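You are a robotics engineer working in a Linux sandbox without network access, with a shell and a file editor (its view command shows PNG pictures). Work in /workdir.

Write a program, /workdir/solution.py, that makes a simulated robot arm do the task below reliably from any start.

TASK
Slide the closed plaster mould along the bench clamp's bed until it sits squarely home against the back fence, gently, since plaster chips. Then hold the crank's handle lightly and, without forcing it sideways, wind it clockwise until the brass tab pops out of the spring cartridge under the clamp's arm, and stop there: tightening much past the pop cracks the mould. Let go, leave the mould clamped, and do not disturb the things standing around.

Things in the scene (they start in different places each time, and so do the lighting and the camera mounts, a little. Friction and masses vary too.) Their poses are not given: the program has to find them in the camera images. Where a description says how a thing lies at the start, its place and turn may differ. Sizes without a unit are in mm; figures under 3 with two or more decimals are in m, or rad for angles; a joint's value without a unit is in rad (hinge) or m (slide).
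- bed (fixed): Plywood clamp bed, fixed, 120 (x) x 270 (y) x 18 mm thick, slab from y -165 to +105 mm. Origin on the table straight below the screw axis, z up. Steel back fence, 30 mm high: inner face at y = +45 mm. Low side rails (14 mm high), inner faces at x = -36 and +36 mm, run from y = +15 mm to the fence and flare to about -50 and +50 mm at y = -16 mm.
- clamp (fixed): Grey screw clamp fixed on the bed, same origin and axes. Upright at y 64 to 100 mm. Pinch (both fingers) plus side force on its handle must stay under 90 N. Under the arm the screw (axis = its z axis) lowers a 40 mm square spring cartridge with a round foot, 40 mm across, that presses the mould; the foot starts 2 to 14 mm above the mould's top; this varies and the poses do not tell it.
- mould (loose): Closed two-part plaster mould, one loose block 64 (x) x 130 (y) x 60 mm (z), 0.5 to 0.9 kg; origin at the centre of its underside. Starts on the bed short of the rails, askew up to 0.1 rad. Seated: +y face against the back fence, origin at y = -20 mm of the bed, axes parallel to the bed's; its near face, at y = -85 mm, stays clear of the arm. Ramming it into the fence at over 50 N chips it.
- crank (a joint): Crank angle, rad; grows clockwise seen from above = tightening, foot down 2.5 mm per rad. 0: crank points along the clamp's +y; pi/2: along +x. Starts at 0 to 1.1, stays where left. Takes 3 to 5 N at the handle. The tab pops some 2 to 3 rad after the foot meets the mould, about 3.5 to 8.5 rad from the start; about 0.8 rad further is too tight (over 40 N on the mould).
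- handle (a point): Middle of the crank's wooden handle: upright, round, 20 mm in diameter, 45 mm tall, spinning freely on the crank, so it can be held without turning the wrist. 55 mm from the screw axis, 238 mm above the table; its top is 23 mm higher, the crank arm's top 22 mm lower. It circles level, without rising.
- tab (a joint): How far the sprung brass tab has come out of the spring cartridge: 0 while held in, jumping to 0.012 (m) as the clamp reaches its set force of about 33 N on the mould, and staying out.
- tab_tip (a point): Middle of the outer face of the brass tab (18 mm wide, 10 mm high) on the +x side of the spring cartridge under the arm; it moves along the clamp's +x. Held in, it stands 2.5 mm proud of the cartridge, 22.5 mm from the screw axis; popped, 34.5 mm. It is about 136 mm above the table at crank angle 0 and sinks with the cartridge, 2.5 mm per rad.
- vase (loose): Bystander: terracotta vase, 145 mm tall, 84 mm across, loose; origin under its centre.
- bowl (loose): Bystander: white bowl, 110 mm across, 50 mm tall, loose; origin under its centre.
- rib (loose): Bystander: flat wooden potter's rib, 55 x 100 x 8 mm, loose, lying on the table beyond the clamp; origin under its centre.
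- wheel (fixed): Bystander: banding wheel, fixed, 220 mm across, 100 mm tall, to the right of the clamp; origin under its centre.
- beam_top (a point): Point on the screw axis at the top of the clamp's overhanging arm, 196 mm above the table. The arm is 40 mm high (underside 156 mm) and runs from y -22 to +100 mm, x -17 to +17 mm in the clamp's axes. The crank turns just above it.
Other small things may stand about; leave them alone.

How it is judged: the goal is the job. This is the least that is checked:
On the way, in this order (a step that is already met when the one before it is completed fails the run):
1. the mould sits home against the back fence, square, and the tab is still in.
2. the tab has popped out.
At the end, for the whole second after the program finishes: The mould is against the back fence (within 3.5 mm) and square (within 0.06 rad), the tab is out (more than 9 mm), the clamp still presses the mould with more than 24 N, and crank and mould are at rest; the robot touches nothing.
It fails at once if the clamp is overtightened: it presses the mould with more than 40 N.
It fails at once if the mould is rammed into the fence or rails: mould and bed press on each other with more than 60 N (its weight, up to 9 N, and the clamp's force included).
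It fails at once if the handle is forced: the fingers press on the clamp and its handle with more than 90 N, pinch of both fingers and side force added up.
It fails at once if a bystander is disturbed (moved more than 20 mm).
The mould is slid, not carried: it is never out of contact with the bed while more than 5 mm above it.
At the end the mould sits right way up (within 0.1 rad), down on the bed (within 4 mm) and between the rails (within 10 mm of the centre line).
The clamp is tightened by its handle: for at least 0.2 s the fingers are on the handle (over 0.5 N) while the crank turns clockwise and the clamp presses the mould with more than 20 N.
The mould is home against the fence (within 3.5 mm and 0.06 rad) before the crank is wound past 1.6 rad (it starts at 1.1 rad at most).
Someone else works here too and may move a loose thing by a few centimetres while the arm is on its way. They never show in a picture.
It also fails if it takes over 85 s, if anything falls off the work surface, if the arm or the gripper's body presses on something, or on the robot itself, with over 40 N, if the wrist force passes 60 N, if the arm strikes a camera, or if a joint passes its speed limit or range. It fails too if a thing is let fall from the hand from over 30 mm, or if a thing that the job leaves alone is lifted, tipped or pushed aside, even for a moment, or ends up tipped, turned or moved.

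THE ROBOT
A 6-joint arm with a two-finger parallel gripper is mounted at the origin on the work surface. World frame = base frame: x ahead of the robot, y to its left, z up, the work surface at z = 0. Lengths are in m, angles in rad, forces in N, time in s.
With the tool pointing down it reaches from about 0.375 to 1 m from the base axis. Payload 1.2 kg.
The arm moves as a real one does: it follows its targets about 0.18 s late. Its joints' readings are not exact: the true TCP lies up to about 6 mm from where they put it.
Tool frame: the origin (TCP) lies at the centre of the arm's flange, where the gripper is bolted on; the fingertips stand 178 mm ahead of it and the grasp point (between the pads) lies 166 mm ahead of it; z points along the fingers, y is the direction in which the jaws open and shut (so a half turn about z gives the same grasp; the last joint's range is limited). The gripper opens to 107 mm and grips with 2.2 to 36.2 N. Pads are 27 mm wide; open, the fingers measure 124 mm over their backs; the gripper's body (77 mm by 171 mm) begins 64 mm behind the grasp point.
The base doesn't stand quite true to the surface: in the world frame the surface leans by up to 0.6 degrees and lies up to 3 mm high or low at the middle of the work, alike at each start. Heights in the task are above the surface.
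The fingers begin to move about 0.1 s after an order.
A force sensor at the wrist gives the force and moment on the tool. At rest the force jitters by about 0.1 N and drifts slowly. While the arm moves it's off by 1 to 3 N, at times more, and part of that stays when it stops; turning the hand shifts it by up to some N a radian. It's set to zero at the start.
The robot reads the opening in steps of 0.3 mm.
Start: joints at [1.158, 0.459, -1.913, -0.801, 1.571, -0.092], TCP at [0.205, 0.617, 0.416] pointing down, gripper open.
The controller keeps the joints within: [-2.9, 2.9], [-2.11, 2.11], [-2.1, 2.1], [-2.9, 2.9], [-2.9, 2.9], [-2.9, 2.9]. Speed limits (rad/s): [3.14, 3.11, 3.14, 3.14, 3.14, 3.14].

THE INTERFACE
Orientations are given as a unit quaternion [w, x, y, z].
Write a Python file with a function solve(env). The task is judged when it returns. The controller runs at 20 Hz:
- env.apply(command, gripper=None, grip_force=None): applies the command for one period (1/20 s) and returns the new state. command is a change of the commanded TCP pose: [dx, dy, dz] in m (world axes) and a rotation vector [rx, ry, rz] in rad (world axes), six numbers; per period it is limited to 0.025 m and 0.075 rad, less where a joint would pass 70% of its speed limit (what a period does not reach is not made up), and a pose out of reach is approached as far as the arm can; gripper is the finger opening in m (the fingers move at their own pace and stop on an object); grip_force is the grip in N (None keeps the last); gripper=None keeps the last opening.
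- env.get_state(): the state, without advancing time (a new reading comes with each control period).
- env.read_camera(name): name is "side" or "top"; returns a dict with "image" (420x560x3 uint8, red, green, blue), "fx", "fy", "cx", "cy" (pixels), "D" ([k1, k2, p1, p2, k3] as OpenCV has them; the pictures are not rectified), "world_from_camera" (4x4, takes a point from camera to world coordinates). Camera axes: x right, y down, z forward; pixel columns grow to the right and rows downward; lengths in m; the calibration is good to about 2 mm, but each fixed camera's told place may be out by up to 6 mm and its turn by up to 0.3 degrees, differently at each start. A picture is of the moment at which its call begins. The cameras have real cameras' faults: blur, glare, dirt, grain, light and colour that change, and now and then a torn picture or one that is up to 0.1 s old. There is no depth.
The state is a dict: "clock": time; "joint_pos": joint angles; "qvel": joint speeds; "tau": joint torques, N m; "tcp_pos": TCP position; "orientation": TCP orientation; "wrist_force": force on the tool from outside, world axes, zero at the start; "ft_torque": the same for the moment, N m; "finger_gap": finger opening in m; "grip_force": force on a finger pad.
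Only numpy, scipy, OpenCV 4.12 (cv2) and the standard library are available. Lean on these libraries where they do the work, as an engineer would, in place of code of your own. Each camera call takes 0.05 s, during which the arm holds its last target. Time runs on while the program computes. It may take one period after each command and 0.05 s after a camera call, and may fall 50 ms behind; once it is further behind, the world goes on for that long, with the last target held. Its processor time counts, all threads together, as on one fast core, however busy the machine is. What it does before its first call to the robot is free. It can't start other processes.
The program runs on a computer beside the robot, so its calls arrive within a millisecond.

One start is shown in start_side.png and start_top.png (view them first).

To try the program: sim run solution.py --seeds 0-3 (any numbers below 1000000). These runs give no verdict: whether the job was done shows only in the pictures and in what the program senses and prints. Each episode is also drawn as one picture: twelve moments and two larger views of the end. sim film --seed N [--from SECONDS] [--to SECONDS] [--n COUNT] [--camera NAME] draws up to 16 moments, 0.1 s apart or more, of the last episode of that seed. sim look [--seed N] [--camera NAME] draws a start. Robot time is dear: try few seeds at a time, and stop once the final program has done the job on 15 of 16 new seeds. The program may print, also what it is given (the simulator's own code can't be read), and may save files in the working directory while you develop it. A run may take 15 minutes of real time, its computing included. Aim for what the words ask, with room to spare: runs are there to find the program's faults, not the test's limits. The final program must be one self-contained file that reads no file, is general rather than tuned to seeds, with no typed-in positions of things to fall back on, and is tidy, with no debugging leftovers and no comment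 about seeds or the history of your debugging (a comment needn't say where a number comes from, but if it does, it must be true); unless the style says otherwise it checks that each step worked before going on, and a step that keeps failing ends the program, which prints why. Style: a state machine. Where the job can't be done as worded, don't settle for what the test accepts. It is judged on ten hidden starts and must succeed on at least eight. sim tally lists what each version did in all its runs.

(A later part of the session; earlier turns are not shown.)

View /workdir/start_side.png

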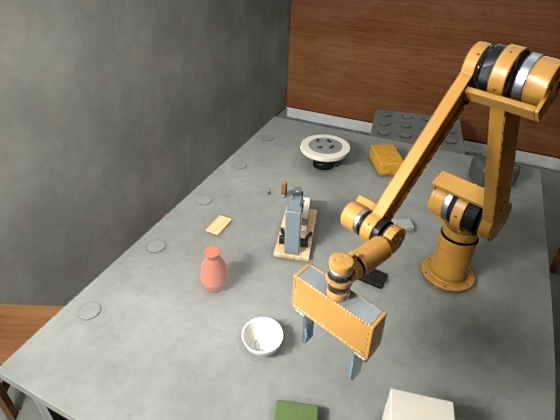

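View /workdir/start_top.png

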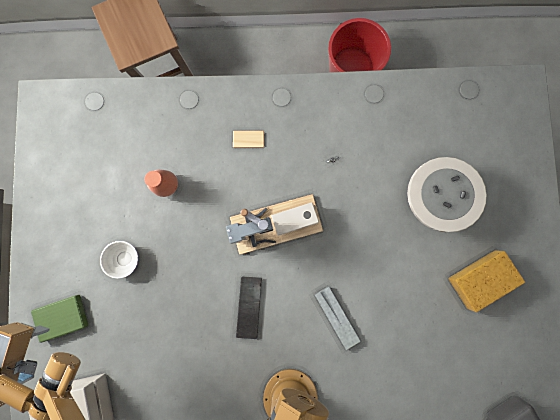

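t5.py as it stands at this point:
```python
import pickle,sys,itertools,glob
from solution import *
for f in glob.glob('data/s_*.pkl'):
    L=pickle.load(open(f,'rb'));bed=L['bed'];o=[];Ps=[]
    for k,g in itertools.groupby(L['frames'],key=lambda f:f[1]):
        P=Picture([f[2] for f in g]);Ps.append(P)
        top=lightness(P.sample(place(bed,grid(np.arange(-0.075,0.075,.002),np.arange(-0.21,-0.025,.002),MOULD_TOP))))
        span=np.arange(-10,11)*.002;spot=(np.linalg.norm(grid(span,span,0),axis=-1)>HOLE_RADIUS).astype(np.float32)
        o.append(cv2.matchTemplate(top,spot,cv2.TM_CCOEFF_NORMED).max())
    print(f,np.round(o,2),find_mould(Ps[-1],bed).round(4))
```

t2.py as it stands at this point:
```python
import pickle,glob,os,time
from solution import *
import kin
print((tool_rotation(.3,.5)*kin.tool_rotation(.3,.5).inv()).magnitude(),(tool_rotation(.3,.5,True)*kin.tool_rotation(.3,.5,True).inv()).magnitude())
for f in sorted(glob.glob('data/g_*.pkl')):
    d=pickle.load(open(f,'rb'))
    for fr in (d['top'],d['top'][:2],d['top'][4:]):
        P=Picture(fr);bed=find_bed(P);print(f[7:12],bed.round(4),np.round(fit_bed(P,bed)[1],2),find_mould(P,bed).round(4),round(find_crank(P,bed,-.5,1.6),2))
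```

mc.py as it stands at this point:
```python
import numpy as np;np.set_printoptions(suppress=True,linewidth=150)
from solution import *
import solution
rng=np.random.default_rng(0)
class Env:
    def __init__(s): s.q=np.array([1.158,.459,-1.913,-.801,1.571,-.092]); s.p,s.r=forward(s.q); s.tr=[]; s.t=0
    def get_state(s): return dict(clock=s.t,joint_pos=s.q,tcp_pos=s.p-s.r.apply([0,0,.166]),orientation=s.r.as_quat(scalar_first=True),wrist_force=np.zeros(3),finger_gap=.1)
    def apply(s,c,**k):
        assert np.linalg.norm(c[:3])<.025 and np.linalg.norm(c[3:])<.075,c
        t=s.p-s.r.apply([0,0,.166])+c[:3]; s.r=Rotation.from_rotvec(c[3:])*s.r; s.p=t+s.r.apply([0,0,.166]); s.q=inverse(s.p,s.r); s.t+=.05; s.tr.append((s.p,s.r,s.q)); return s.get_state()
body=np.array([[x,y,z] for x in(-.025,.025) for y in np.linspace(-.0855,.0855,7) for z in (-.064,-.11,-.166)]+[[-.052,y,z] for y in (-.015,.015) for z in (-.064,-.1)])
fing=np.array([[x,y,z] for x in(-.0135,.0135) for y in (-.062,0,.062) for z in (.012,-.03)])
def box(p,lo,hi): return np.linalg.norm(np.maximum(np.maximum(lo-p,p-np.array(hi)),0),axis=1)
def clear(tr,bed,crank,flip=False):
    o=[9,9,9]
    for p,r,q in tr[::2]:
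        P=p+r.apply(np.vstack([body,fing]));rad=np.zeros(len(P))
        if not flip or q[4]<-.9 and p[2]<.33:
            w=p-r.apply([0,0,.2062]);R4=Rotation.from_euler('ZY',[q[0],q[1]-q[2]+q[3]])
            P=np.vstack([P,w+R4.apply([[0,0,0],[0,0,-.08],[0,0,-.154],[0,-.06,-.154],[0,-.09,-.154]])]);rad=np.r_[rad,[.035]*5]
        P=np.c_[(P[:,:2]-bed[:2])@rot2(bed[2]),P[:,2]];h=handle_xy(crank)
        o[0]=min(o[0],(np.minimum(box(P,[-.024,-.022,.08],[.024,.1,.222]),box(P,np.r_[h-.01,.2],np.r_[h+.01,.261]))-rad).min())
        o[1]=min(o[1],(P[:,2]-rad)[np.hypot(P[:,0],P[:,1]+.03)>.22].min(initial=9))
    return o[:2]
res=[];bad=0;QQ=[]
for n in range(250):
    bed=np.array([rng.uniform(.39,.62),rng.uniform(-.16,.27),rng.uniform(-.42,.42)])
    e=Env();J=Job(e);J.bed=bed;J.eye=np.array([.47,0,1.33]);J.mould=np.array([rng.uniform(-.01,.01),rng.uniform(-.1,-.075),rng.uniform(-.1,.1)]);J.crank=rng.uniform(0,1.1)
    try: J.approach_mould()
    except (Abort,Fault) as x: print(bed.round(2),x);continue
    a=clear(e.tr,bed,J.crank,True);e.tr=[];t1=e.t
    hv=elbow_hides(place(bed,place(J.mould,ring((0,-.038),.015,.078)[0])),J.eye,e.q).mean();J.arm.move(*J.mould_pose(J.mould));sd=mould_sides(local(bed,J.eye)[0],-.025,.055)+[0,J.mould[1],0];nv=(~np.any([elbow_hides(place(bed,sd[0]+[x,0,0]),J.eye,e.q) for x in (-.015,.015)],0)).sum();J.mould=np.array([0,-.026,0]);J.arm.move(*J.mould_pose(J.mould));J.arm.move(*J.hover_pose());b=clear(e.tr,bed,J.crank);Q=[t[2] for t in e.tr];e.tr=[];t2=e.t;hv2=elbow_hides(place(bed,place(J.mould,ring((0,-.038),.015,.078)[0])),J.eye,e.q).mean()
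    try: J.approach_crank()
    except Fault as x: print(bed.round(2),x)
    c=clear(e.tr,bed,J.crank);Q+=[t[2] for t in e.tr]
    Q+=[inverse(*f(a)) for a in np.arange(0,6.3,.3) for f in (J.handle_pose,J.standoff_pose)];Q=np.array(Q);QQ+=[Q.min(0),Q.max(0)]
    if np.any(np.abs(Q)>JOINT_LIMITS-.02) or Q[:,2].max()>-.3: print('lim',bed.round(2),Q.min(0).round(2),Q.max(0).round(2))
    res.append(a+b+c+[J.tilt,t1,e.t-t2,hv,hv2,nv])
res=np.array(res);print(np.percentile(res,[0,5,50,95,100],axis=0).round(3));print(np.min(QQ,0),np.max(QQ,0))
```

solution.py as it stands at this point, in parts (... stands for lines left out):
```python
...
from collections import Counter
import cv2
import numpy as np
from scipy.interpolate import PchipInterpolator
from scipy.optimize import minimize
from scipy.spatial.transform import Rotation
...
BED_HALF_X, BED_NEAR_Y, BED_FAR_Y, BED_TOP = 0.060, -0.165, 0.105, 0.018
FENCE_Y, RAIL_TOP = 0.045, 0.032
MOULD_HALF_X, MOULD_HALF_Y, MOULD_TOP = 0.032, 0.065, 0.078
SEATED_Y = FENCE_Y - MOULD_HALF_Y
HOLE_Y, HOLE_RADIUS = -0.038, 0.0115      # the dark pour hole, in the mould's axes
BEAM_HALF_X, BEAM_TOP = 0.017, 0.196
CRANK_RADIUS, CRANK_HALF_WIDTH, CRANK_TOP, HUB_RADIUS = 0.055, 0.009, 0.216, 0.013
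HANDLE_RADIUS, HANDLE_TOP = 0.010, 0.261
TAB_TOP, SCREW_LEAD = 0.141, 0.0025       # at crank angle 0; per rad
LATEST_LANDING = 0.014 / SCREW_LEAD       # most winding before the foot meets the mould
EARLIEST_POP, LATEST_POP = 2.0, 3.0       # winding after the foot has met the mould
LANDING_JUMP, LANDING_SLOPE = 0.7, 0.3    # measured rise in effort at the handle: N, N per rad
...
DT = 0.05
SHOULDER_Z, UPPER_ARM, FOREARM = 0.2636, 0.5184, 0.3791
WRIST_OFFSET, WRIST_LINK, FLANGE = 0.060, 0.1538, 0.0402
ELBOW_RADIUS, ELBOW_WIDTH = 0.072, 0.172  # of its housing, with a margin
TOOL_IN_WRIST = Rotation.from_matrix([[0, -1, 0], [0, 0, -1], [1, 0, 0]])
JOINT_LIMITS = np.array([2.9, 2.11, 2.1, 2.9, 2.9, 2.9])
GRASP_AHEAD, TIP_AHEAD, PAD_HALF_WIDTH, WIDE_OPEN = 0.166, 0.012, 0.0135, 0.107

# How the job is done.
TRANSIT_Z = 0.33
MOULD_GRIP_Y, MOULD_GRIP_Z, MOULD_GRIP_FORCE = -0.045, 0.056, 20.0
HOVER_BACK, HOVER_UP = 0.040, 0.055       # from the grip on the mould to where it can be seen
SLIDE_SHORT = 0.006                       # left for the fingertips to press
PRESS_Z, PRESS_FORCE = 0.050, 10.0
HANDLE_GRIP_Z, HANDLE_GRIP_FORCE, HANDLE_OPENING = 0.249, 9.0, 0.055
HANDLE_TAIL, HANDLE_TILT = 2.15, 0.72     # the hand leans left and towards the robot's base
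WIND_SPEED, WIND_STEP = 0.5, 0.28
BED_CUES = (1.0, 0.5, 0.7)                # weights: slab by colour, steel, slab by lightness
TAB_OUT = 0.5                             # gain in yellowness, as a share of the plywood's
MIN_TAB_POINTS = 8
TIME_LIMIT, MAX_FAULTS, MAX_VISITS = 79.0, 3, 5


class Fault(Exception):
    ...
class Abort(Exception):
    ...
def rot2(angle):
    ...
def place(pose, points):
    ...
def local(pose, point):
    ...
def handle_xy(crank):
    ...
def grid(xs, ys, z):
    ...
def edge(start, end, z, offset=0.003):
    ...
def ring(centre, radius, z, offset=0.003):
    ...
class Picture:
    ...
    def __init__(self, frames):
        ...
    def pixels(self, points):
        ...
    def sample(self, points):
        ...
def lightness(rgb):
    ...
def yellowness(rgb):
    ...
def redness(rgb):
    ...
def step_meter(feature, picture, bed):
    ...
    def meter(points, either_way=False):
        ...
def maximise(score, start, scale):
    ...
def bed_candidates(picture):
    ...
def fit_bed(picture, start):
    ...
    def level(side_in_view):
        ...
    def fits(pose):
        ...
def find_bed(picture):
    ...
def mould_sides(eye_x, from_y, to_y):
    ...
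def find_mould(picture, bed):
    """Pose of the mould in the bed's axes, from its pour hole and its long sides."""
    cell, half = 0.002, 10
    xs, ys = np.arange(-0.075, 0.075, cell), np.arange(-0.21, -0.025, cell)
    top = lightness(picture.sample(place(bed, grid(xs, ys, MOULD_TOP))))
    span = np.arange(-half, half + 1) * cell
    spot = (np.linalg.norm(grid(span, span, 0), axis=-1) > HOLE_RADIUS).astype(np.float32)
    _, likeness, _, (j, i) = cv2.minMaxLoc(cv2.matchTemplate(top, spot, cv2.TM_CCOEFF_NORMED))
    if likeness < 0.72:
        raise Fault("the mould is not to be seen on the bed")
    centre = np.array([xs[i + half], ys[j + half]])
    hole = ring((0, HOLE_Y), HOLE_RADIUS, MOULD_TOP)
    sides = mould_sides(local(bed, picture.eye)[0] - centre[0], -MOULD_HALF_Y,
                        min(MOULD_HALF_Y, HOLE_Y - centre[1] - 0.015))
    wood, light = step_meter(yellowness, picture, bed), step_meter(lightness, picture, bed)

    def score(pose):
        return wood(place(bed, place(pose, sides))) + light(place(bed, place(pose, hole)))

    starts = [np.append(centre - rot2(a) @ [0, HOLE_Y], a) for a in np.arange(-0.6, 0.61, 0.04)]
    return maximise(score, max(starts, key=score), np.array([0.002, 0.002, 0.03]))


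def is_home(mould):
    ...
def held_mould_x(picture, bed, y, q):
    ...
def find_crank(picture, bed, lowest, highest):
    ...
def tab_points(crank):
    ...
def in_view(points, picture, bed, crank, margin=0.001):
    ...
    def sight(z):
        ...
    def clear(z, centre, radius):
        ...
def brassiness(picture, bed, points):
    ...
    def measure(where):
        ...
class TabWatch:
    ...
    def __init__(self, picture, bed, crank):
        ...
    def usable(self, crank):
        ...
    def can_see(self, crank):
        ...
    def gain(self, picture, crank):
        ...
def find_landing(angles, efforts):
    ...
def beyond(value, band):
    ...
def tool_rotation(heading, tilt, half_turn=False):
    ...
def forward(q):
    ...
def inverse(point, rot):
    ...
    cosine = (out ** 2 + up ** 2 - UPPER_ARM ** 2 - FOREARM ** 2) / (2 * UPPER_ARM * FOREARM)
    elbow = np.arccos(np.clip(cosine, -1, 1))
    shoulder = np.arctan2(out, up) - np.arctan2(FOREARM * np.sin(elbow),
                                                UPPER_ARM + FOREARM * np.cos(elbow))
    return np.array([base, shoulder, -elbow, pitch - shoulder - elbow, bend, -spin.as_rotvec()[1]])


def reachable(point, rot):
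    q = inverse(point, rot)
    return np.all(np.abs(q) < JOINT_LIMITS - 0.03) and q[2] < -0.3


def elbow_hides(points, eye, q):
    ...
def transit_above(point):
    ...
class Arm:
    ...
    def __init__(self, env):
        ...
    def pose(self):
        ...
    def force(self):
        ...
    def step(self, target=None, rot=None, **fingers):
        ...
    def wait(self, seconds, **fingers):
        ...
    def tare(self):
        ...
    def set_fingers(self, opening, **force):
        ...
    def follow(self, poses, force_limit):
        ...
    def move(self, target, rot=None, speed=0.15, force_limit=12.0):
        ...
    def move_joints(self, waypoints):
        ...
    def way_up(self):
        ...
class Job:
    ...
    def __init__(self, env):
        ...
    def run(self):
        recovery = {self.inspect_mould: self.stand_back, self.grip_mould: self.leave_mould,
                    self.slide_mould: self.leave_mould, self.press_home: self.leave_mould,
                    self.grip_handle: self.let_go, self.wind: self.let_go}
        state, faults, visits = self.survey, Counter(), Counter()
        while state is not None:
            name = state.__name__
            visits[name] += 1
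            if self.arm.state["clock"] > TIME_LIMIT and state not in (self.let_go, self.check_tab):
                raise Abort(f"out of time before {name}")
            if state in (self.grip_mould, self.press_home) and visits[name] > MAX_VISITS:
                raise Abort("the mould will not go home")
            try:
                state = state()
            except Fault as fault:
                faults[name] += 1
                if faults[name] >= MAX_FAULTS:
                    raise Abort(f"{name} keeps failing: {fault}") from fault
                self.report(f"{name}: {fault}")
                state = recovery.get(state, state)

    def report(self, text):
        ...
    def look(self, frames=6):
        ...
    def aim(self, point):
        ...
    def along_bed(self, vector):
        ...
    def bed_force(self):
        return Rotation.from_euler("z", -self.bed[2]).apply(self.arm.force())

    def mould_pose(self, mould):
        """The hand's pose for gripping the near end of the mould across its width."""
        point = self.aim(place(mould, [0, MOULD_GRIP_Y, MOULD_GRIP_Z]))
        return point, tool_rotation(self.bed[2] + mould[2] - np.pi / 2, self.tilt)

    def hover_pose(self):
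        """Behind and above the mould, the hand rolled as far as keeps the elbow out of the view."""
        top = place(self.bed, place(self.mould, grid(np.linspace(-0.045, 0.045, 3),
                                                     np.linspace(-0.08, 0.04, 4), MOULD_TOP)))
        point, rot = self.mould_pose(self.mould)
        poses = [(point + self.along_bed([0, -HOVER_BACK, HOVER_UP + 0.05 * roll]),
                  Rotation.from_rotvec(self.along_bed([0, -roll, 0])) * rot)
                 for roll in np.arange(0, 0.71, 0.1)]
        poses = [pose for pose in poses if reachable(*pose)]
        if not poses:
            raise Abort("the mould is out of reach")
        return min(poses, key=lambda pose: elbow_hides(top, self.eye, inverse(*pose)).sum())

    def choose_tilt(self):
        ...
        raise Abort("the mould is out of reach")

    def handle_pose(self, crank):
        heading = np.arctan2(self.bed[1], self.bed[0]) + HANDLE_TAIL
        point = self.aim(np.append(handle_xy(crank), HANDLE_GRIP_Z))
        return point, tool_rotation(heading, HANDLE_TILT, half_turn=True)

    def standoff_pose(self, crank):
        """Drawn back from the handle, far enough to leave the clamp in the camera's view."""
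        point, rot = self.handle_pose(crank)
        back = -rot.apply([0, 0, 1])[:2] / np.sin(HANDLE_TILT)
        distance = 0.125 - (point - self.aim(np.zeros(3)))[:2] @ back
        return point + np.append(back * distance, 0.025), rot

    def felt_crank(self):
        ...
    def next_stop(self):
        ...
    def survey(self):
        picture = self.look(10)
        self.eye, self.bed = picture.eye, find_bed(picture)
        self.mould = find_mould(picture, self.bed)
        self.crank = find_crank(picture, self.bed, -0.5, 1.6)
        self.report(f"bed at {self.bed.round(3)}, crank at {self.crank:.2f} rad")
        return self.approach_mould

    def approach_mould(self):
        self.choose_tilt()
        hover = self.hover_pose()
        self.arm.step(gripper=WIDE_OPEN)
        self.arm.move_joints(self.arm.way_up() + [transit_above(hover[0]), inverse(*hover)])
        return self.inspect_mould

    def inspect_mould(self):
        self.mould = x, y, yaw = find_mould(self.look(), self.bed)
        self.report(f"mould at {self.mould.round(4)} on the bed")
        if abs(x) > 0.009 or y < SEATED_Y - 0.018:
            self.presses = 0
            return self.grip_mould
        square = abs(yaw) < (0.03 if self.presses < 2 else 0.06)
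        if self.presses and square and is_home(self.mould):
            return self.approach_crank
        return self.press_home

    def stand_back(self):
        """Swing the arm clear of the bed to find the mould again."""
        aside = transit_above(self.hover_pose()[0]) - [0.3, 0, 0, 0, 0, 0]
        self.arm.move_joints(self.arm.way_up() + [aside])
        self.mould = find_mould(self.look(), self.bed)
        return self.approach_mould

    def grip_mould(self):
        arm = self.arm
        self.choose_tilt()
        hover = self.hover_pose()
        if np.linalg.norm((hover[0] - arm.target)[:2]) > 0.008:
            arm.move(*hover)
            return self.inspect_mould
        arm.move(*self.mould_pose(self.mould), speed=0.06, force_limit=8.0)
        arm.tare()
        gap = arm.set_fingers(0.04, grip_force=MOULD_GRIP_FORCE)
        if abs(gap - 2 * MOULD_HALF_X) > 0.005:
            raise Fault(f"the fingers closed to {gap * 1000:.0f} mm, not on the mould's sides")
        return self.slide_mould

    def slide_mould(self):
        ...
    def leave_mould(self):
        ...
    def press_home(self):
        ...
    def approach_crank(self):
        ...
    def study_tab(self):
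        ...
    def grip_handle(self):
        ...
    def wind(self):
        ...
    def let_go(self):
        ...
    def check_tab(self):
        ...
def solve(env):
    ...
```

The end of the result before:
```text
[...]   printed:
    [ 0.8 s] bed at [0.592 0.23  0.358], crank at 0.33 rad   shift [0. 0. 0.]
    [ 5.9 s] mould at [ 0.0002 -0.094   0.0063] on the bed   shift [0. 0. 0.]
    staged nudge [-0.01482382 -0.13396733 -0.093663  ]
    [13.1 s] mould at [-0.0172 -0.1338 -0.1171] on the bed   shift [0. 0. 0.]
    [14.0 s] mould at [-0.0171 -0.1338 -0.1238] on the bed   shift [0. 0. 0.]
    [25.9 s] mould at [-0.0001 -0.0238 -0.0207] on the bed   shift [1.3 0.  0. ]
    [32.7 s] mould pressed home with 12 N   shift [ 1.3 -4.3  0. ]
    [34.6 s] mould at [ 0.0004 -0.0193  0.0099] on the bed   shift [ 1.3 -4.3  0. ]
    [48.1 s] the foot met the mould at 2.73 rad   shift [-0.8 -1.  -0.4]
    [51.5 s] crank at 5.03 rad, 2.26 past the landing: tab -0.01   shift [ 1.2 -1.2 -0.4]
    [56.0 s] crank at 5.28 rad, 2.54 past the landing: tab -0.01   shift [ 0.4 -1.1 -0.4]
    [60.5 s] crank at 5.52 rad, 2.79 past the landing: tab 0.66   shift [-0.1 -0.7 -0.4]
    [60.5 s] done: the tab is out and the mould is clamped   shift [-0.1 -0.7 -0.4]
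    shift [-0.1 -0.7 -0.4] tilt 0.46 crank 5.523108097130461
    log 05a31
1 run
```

```bash
cd /workdir; python3 - <<'E'
s=open('solution.py').read()
def rep(a,b,n=1):
    global s
    assert s.count(a)==n,(a,s.count(a)); s=s.replace(a,b)
rep('''    _, likeness, _, (j, i) = cv2.minMaxLoc(cv2.matchTemplate(top, spot, cv2.TM_CCOEFF_NORMED))
    if likeness < 0.72:
        raise Fault("the mould is not to be seen on the bed")
''','''    j, i = cv2.minMaxLoc(cv2.matchTemplate(top, spot, cv2.TM_CCOEFF_NORMED))[3]
''')
rep('''    return maximise(score, max(starts, key=score), np.array([0.002, 0.002, 0.03]))
''','''    pose = maximise(score, max(starts, key=score), np.array([0.002, 0.002, 0.03]))
    rim, pit = lightness(picture.sample(place(bed, place(pose, hole))))
    if np.mean(rim - pit > 0.04) < 0.85:
        raise Fault("the mould's pour hole is not to be seen")
    return pose
''')
a=s.index("    def hover_pose");b=s.index("    def standoff_pose")
s=s[:a]+'''    def hover_options(self, mould):
        """Reachable poses behind and above the mould, the hand rolled ever more to the base."""
        point, rot = self.mould_pose(mould)
        poses = [(point + self.along_bed([0, -HOVER_BACK, HOVER_UP + 0.05 * roll]),
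                  Rotation.from_rotvec(self.along_bed([0, -roll, 0])) * rot)
                 for roll in np.arange(0, 0.71, 0.1)]
        return [pose for pose in poses if reachable(*pose)]

    def hover_pose(self):
        """The hover pose that best keeps the elbow out of the camera's view of the mould."""
        top = place(self.bed, place(self.mould, grid(np.linspace(-0.045, 0.045, 3),
                                                     np.linspace(-0.08, 0.04, 4), MOULD_TOP)))
        if not (poses := self.hover_options(self.mould)):
            raise Abort("the mould is out of reach")
        return min(poses, key=lambda pose: elbow_hides(top, self.eye, inverse(*pose)).sum())

    def choose_tilt(self):
        """Lean the hand as far from the clamp as the arm's reach allows."""
        along_way = (self.mould, self.mould * [0, 1, 0], np.array([0, SEATED_Y - 0.025, 0]))
        for self.tilt in np.arange(0.46, -0.05, -0.05):
            if all(reachable(*self.mould_pose(m), 0.04) and self.hover_options(m) for m in along_way):
                return
        raise Abort("the mould is out of reach")

    def handle_pose(self, crank):
        """The hand leans to the left, and the further out the clamp is, the more to the base."""
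        inward = np.interp(np.hypot(*self.bed[:2]), [0.42, 0.55], [0.3, 0.6])
        heading = np.arctan2(self.bed[1], self.bed[0]) + np.pi / 2 + inward
        point = self.aim(np.append(handle_xy(crank), HANDLE_GRIP_Z))
        return point, tool_rotation(heading, HANDLE_TILT, half_turn=True)

'''+s[b:]
rep("HANDLE_TAIL, HANDLE_TILT = 2.15, 0.72     # the hand leans left and towards the robot's base\n","HANDLE_TILT = 0.72\n")
rep("def reachable(point, rot):","def reachable(point, rot, margin=0.02):");rep("JOINT_LIMITS - 0.03","JOINT_LIMITS - margin")
rep("TRANSIT_Z = 0.33","TRANSIT_Z = 0.35")
open('solution.py','w').write(s)
E
cat > t5.py <<'E'
import pickle,sys,itertools,glob
from solution import *
def m(P,bed):
    try: p=find_mould(P,bed)
    except Fault: return 'X'
    rim,pit=lightness(P.sample(place(bed,place(p,ring((0,HOLE_Y),HOLE_RADIUS,MOULD_TOP)))));return '%.0f(%.2f)'%(p[1]*1e3,np.percentile(rim-pit,15))
for f in glob.glob('data/s_*.pkl'):
    L=pickle.load(open(f,'rb'))
    print(f,*[m(Picture([f[2] for f in g]),L['bed']) for k,g in itertools.groupby(L['frames'],key=lambda f:f[1])])
for f in glob.glob('data/g_*.pkl'):
    P=Picture(pickle.load(open(f,'rb'))['top']);print(m(P,find_bed(P)),end=' ')
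E
python3 t5.py; echo; python3 mc.py
```

```text
data/s_395a8.pkl -84(0.64) -84(0.60) -105(0.62) -105(0.64) -103(0.63) -23(0.56) -21(0.55) -21(0.59) -21(0.58) -21(0.59) -21(0.58)
data/s_05a31.pkl -94(0.58) -94(0.55) -134(0.58) -134(0.57) -38(0.05) -24(0.68) -19(0.69) -19(0.60) -19(0.60) -19(0.61) -19(0.61)
data/s_9c7da.pkl -81(0.76) -81(0.79) X -25(0.71) -20(0.75) -20(0.74) -20(0.75) -20(0.75) -20(0.75)
data/s_6471e.pkl -87(0.73) -87(0.73) -87(0.75) -25(0.69) -19(0.69) -19(0.74) -19(0.71) -19(0.71) -19(0.73)
data/s_8cf2f.pkl -88(0.39) -88(0.39) X X -25(0.43) -22(0.41) -22(0.33) -22(0.37) -22(0.37) -22(0.40)
data/s_f5e20.pkl -86(0.65) -86(0.65) -85(0.61) -24(0.64) -21(0.57) -20(0.61) -20(0.67) -20(0.65) -20(0.67)
data/s_527d6.pkl -87(0.75) -87(0.75) -86(0.72) -25(0.68) -20(0.64) -20(0.66) -20(0.65) -20(0.66) -20(0.66)
data/s_dde5a.pkl -91(0.76) -91(0.77) -90(0.72) -26(0.70) -21(0.70) -21(0.71) -21(0.61) -20(0.58) -21(0.71)
-87(0.88) -88(0.40) -86(0.72) -79(0.84) -79(0.71) -93(0.73) -85(0.81) -79(0.66) -93(0.74) -82(0.52) -94(0.58) -87(0.87) 
[[ 0.046  0.129  0.025  0.127  0.042  0.196  0.01   4.65   2.95   0.     0.     0.   ]
 [ 0.048  0.138  0.041  0.134  0.043  0.206  0.31   4.85   3.     0.     0.     1.45 ]
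 [ 0.068  0.165  0.042  0.159  0.049  0.241  0.46   5.5    3.05   0.     0.    37.   ]
 [ 0.12   0.189  0.043  0.185  0.072  0.278  0.46   6.35   3.3    0.     0.    56.   ]
 [ 0.131  0.238  0.044  0.239  0.072  0.306  0.46   6.55   3.45   0.583  0.5   56.   ]]
[-0.9822213   0.09585336 -2.07780013  1.72831225 -2.36794892  0.24527706] [ 1.01576242  1.33449303 -0.56959999  2.85775334 -0.85079633  2.21020215]
```

```bash
cd /workdir; python3 - <<'E'
s=open('solution.py').read()
def rep(a,b,n=1):
    global s
    assert s.count(a)==n,(a,s.count(a)); s=s.replace(a,b)
rep("rim - pit > 0.04","rim - pit > 0.1")
a=s.index("    def inspect_mould");b=s.index("    def grip_mould")
s=s[:a]+'''    def inspect_mould(self):
        try:
            self.mould = find_mould(self.look(), self.bed)
        except Fault as fault:
            self.report(f"{fault} past the arm")
            return self.stand_back
        return self.judge_mould

    def stand_back(self):
        """Swing the arm clear of the bed to find the mould, then return to it."""
        arm = self.arm
        arm.move_joints(arm.way_up() + [transit_above(self.hover_pose()[0]) - [0.3, 0, 0, 0, 0, 0]])
        self.mould = find_mould(self.look(), self.bed)
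        self.go_to_hover()
        return self.judge_mould

    def judge_mould(self):
        x, y, yaw = self.mould
        self.report(f"mould at {self.mould.round(4)} on the bed")
        if abs(x) > 0.009 or y < SEATED_Y - 0.018:
            self.presses = 0
            return self.grip_mould
        square = abs(yaw) < (0.03 if self.presses < 2 else 0.06)
        if self.presses and square and is_home(self.mould):
            return self.approach_crank
        return self.press_home

'''+s[b:]
a=s.index("    def approach_mould");b=s.index("    def inspect_mould")
s=s[:a]+'''    def approach_mould(self):
        self.go_to_hover()
        return self.inspect_mould

'''+s[b:]
rep("    def handle_pose(self",'''    def go_to_hover(self):
        self.choose_tilt()
        hover = self.hover_pose()
        self.arm.step(gripper=WIDE_OPEN)
        self.arm.move_joints(self.arm.way_up() + [transit_above(hover[0]), inverse(*hover)])

    def handle_pose(self''')
rep('''        recovery = {self.inspect_mould: self.stand_back, self.grip_mould: self.leave_mould,
                    self.slide_mould: self.leave_mould, self.press_home: self.leave_mould,
                    self.grip_handle: self.let_go, self.wind: self.let_go}''','''        recovery = {self.grip_mould: self.leave_mould, self.slide_mould: self.leave_mould,
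                    self.press_home: self.leave_mould, self.grip_handle: self.let_go,
                    self.wind: self.let_go}''')
rep("self.along_bed([0, -HOVER_BACK, HOVER_UP + 0.05 * roll])","self.along_bed([0, -HOVER_BACK - 0.03 * roll, HOVER_UP + 0.06 * roll])")
rep("np.arange(0, 0.71, 0.1)]","np.arange(0, 0.81, 0.1)]")
open('solution.py','w').write(s)
s=open('mc.py').read()
s=s.replace("    res.append(","    if hv or hv2: print('hid',bed.round(2),hv,hv2)\n    res.append(")
open('mc.py','w').write(s)
E
python3 mc.py; sed -n '/^class Job/,$p' solution.py; awk 'length>100' solution.py
```

```text
hid [ 0.43  0.19 -0.4 ] 0.5833333333333334 0.0
hid [ 0.39  0.18 -0.1 ] 0.0 0.375
[[ 0.046  0.132  0.025  0.122  0.042  0.184  0.01   4.7    2.95   0.     0.     0.   ]
 [ 0.048  0.14   0.042  0.133  0.043  0.212  0.31   4.85   3.     0.     0.     1.45 ]
 [ 0.066  0.151  0.042  0.148  0.049  0.235  0.46   5.525  3.1    0.     0.    37.   ]
 [ 0.12   0.186  0.043  0.18   0.073  0.278  0.46   6.4    3.328  0.     0.    56.   ]
 [ 0.131  0.238  0.045  0.239  0.075  0.306  0.46   6.6    3.45   0.583  0.375 56.   ]]
[-0.9822213   0.09585336 -2.07780013  1.74187164 -2.43622533  0.23785155] [ 1.01576242  1.33449303 -0.56099988  2.86008591 -0.85079633  2.21020215]
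class Job:
    """Each state is a method that returns the next state, or None when the job is done."""

    def __init__(self, env):
        self.env, self.arm = env, Arm(env)
        self.eye = self.bed = self.mould = self.crank = self.tab = self.landing = None
        self.shift = np.zeros(3)      # where the arm meets a thing, less where the camera has it
        self.tilt = 0.0               # of the hand, away from the clamp, while at the mould
        self.presses = 0
        self.angles, self.efforts = [], []

    def run(self):
        recovery = {self.grip_mould: self.leave_mould, self.slide_mould: self.leave_mould,
                    self.press_home: self.leave_mould, self.grip_handle: self.let_go,
                    self.wind: self.let_go}
        state, faults, visits = self.survey, Counter(), Counter()
        while state is not None:
            name = state.__name__
            visits[name] += 1
            if self.arm.state["clock"] > TIME_LIMIT and state not in (self.let_go, self.check_tab):
                raise Abort(f"out of time before {name}")
            if state in (self.grip_mould, self.press_home) and visits[name] > MAX_VISITS:
                raise Abort("the mould will not go home")
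            try:
                state = state()
            except Fault as fault:
                faults[name] += 1
                if faults[name] >= MAX_FAULTS:
                    raise Abort(f"{name} keeps failing: {fault}") from fault
                self.report(f"{name}: {fault}")
                state = recovery.get(state, state)

    def report(self, text):
        print(f"[{self.env.get_state()['clock']:4.1f} s] {text}")

    def look(self, frames=6):
        return Picture([self.env.read_camera("top") for _ in range(frames)])

    def aim(self, point):
        """Where to send the grasp point for a point in the bed's axes."""
        return place(self.bed, point + self.shift)

    def along_bed(self, vector):
        return Rotation.from_euler("z", self.bed[2]).apply(vector)

    def bed_force(self):
        return Rotation.from_euler("z", -self.bed[2]).apply(self.arm.force())

    def mould_pose(self, mould):
        """The hand's pose for gripping the near end of the mould across its width."""
        point = self.aim(place(mould, [0, MOULD_GRIP_Y, MOULD_GRIP_Z]))
        return point, tool_rotation(self.bed[2] + mould[2] - np.pi / 2, self.tilt)

    def hover_options(self, mould):
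        """Reachable poses behind and above the mould, the hand rolled ever more to the base."""
        point, rot = self.mould_pose(mould)
        poses = [(point + self.along_bed([0, -HOVER_BACK - 0.03 * roll, HOVER_UP + 0.06 * roll]),
                  Rotation.from_rotvec(self.along_bed([0, -roll, 0])) * rot)
                 for roll in np.arange(0, 0.81, 0.1)]
        return [pose for pose in poses if reachable(*pose)]

    def hover_pose(self):
        """The hover pose that best keeps the elbow out of the camera's view of the mould."""
        top = place(self.bed, place(self.mould, grid(np.linspace(-0.045, 0.045, 3),
                                                     np.linspace(-0.08, 0.04, 4), MOULD_TOP)))
        if not (poses := self.hover_options(self.mould)):
            raise Abort("the mould is out of reach")
        return min(poses, key=lambda pose: elbow_hides(top, self.eye, inverse(*pose)).sum())

    def choose_tilt(self):
        """Lean the hand as far from the clamp as the arm's reach allows."""
        along_way = (self.mould, self.mould * [0, 1, 0], np.array([0, SEATED_Y - 0.025, 0]))
        for self.tilt in np.arange(0.46, -0.05, -0.05):
            if all(reachable(*self.mould_pose(m), 0.04) and self.hover_options(m) for m in along_way):
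                return
        raise Abort("the mould is out of reach")

    def go_to_hover(self):
        self.choose_tilt()
        hover = self.hover_pose()
        self.arm.step(gripper=WIDE_OPEN)
        self.arm.move_joints(self.arm.way_up() + [transit_above(hover[0]), inverse(*hover)])

    def handle_pose(self, crank):
        """The hand leans to the left, and the further out the clamp is, the more to the base."""
        inward = np.interp(np.hypot(*self.bed[:2]), [0.42, 0.55], [0.3, 0.6])
        heading = np.arctan2(self.bed[1], self.bed[0]) + np.pi / 2 + inward
        point = self.aim(np.append(handle_xy(crank), HANDLE_GRIP_Z))
        return point, tool_rotation(heading, HANDLE_TILT, half_turn=True)

    def standoff_pose(self, crank):
        """Drawn back from the handle, far enough to leave the clamp in the camera's view."""
        point, rot = self.handle_pose(crank)
        back = -rot.apply([0, 0, 1])[:2] / np.sin(HANDLE_TILT)
        distance = 0.125 - (point - self.aim(np.zeros(3)))[:2] @ back
        return point + np.append(back * distance, 0.025), rot

    def felt_crank(self):
        """The crank angle that the hand on the handle has reached."""
        x, y = local(self.bed, self.arm.pose()[0]) - self.shift[:2]
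        return self.crank + (np.arctan2(x, y) - self.crank + np.pi) % (2 * np.pi) - np.pi

    def next_stop(self):
        """The crank angle at which to look next: a step on, but where the tab can be seen."""
        stop = max(self.crank, self.landing + EARLIEST_POP) + WIND_STEP
        last = self.landing + LATEST_POP + 0.1
        options = np.append(np.arange(stop, self.crank + 0.1, -0.02), np.arange(stop, last, 0.02))
        return min(next(filter(self.tab.can_see, options), last), last)

    def survey(self):
        picture = self.look(10)
        self.eye, self.bed = picture.eye, find_bed(picture)
        self.mould = find_mould(picture, self.bed)
        self.crank = find_crank(picture, self.bed, -0.5, 1.6)
        self.report(f"bed at {self.bed.round(3)}, crank at {self.crank:.2f} rad")
        return self.approach_mould

    def approach_mould(self):
        self.go_to_hover()
        return self.inspect_mould

    def inspect_mould(self):
        try:
            self.mould = find_mould(self.look(), self.bed)
        except Fault as fault:
            self.report(f"{fault} past the arm")
            return self.stand_back
        return self.judge_mould

    def stand_back(self):
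        """Swing the arm clear of the bed to find the mould, then return to it."""
        arm = self.arm
        arm.move_joints(arm.way_up() + [transit_above(self.hover_pose()[0]) - [0.3, 0, 0, 0, 0, 0]])
        self.mould = find_mould(self.look(), self.bed)
        self.go_to_hover()
        return self.judge_mould

    def judge_mould(self):
        x, y, yaw = self.mould
        self.report(f"mould at {self.mould.round(4)} on the bed")
        if abs(x) > 0.009 or y < SEATED_Y - 0.018:
            self.presses = 0
            return self.grip_mould
        square = abs(yaw) < (0.03 if self.presses < 2 else 0.06)
        if self.presses and square and is_home(self.mould):
            return self.approach_crank
        return self.press_home

    def grip_mould(self):
        arm = self.arm
        self.choose_tilt()
        hover = self.hover_pose()
        if np.linalg.norm((hover[0] - arm.target)[:2]) > 0.008:
            arm.move(*hover)
            return self.inspect_mould
        arm.move(*self.mould_pose(self.mould), speed=0.06, force_limit=8.0)
        arm.tare()
        gap = arm.set_fingers(0.04, grip_force=MOULD_GRIP_FORCE)
        if abs(gap - 2 * MOULD_HALF_X) > 0.005:
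            raise Fault(f"the fingers closed to {gap * 1000:.0f} mm, not on the mould's sides")
        return self.slide_mould

    def slide_mould(self):
        """Square and centre the gripped mould, then slide it to just short of the fence."""
        arm, start = self.arm, self.mould[1]
        self.mould = np.array([0, start, 0])
        arm.move(*self.mould_pose(self.mould), speed=0.02)
        off_centre = held_mould_x(self.look(), self.bed, start, arm.state["joint_pos"])
        if off_centre is None:
            self.report("the gripped mould is hidden: the flared rails will have to centre it")
        else:
            self.shift[0] -= off_centre
            arm.move(*self.mould_pose(self.mould), speed=0.02)
        while (to_go := SEATED_Y - SLIDE_SHORT - self.mould[1]) > 0:
            force = self.bed_force()
            if force[1] < -PRESS_FORCE:
                raise Fault(f"the mould caught {to_go * 1000:.0f} mm early")
            speed = (0.025 if to_go > 0.040 else 0.015) * np.clip(1.8 + force[1] / 6, 0.3, 1)
            velocity = np.array([0.0004 * beyond(force[0], 1.0), speed,
                                 0.0002 * beyond(force[2] - 1.0, 1.0)])
            arm.step(arm.target + self.along_bed(velocity) * DT)
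            self.shift[0] += velocity[0] * DT
            self.mould[1] += velocity[1] * DT
        arm.wait(0.2)
        return self.leave_mould

    def leave_mould(self):
        arm = self.arm
        if arm.state["finger_gap"] < 0.01:        # closed fingers back off before they open
            arm.move(arm.target + self.along_bed([0, -0.008, 0]), speed=0.04, force_limit=30.0)
            arm.step(gripper=WIDE_OPEN)
        else:
            arm.set_fingers(WIDE_OPEN)
        arm.move(*self.hover_pose(), speed=0.1, force_limit=20.0)
        return self.inspect_mould

    def press_home(self):
        """Push the middle of the near face with closed fingertips until the fence is felt."""
        arm = self.arm
        lead = TIP_AHEAD * np.sin(self.tilt) + PAD_HALF_WIDTH * np.cos(self.tilt)
        behind = place(self.mould, [0, -MOULD_HALF_Y - lead - 0.016, PRESS_Z])
        arm.step(gripper=0.0, grip_force=MOULD_GRIP_FORCE)
        arm.move(self.aim(behind + [0, 0, HOVER_UP]), self.mould_pose(np.zeros(3))[1])
        arm.move(self.aim(behind), speed=0.07, force_limit=8.0)
        arm.tare()
        travel = 0.0
        while self.bed_force()[1] > -PRESS_FORCE:
            if travel > SEATED_Y - self.mould[1] + 0.036:
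                raise Fault("the fence was not felt")
            advance = (0.010 if self.bed_force()[1] > -5 else 0.004) * DT
            arm.step(arm.target + self.along_bed([0, advance, 0]))
            travel += advance
        # Friction at the fingertips would hold the mould askew, so they ease its end sideways,
        # with too little force to turn it any further once it lies flat on the fence.
        wanted = np.array([2.0 * np.clip(self.mould[2] / 0.02, -1, 1), -PRESS_FORCE - 2, 0])
        for _ in range(round(2.5 / DT)):
            velocity = [0.0007, 0.0003, 0.0002] * np.clip(self.bed_force() - wanted, -4, 4)
            arm.step(arm.target + self.along_bed(velocity) * DT)
        tips = local(self.bed, arm.pose()[0])[1] + lead
        self.shift[1] = np.clip(tips - (SEATED_Y - MOULD_HALF_Y), -0.015, 0.015)
        self.presses += 1
        self.mould = np.array([0, SEATED_Y, 0])
        self.report(f"mould pressed home with {-self.bed_force()[1]:.0f} N")
        return self.leave_mould

    def approach_crank(self):
        arm = self.arm
        point, rot = self.standoff_pose(self.crank)
        arm.step(gripper=HANDLE_OPENING)
        arm.move_joints(arm.way_up() + [transit_above(point), inverse(point, rot)])
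        return self.study_tab

    def study_tab(self):
        picture = self.look(10)
        self.mould = find_mould(picture, self.bed)
        if not is_home(self.mould):
            self.report("the mould is no longer against the fence")
            return self.approach_mould
        self.crank = find_crank(picture, self.bed, -0.5, 1.6)
        self.tab = TabWatch(picture, self.bed, self.crank)
        return self.grip_handle

    def grip_handle(self):
        arm = self.arm
        arm.move(*self.handle_pose(self.crank), speed=0.13, force_limit=9.0)
        arm.tare()
        for _ in range(round(0.9 / DT)):
            self.shift[:2] += 0.0004 * beyond(self.bed_force()[:2], 2.0) * DT
            arm.step(*self.handle_pose(self.crank), gripper=0.0, grip_force=HANDLE_GRIP_FORCE)
        if abs(arm.state["finger_gap"] - 2 * HANDLE_RADIUS) > 0.004:
            raise Fault("the fingers missed the handle")
        return self.wind

    def wind(self):
        """Circle with the handle, moving the circle so as to keep the side force small."""
        arm, lead, start = self.arm, self.crank, self.crank
        stop = np.inf if self.landing is None else self.next_stop()
        resting = 0
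        while resting < 6:
            advance = min(WIND_SPEED * DT, max(stop - lead, 0))
            lead += advance
            resting = 0 if advance > 1e-6 else resting + 1
            arm.step(*self.handle_pose(lead))
            self.crank, force = self.felt_crank(), self.bed_force()
            if np.linalg.norm(force) > 20:
                raise Fault("the handle resists")
            if arm.state["finger_gap"] < 2 * HANDLE_RADIUS - 0.005:
                raise Fault("the handle slipped from the fingers")
            outward = handle_xy(self.crank) / CRANK_RADIUS
            self.shift[:2] += 0.0005 * beyond(force[:2] @ outward, 1.0) * outward * DT
            self.shift[2] += 0.0003 * beyond(force[2], 1.5) * DT
            if self.landing is None and self.crank > start + 0.1:
                self.angles.append(self.crank)
                self.efforts.append(force[:2] @ rot2(np.pi / 2) @ outward)
                landing = find_landing(self.angles, self.efforts)
                if landing is not None and self.crank > landing + 1.5:
                    self.landing = landing
                    stop = self.next_stop()
                    self.report(f"the foot met the mould at {landing:.2f} rad")
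                elif self.crank > self.tab.first_crank + LATEST_LANDING + EARLIEST_POP:
                    raise Abort("the foot was never felt to meet the mould")
        return self.let_go

    def let_go(self):
        self.arm.wait(0.4, gripper=HANDLE_OPENING)
        self.arm.move(*self.standoff_pose(self.crank), force_limit=20.0)
        return self.check_tab

    def check_tab(self):
        picture = self.look(10)
        crank = find_crank(picture, self.bed, self.crank - 0.8, self.crank + 0.8)
        if abs(crank - self.crank) > 0.2:
            self.crank = crank
        if self.landing is None:
            return self.grip_handle
        wound = self.crank - self.landing
        gain = self.tab.gain(picture, crank) if self.tab.usable(crank).sum() >= 4 else np.nan
        self.report(f"crank at {crank:.2f} rad, {wound:.2f} past the landing: tab {gain:.2f}")
        if gain > TAB_OUT:
            self.report("done: the tab is out and the mould is clamped")
            return None
        if wound > LATEST_POP:
            raise Abort("the tab must be out by now but was not seen; more could crack the mould")
        return self.grip_handle


def solve(env):
    job = Job(env)
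    try:
        job.run()
    except Abort as reason:
        job.report(f"stopped: {reason}")
        job.arm.set_fingers(WIDE_OPEN)
    hidden = [elbow_hides(place(bed, sides[0] + [x, 0, 0]), picture.eye, q) for x in (-0.015, 0.015)]
        return (points + (eye - points) * (z - points[..., 2:]) / (eye[2] - points[..., 2:]))[..., :2]
            if all(reachable(*self.mould_pose(m), 0.04) and self.hover_options(m) for m in along_way):
```

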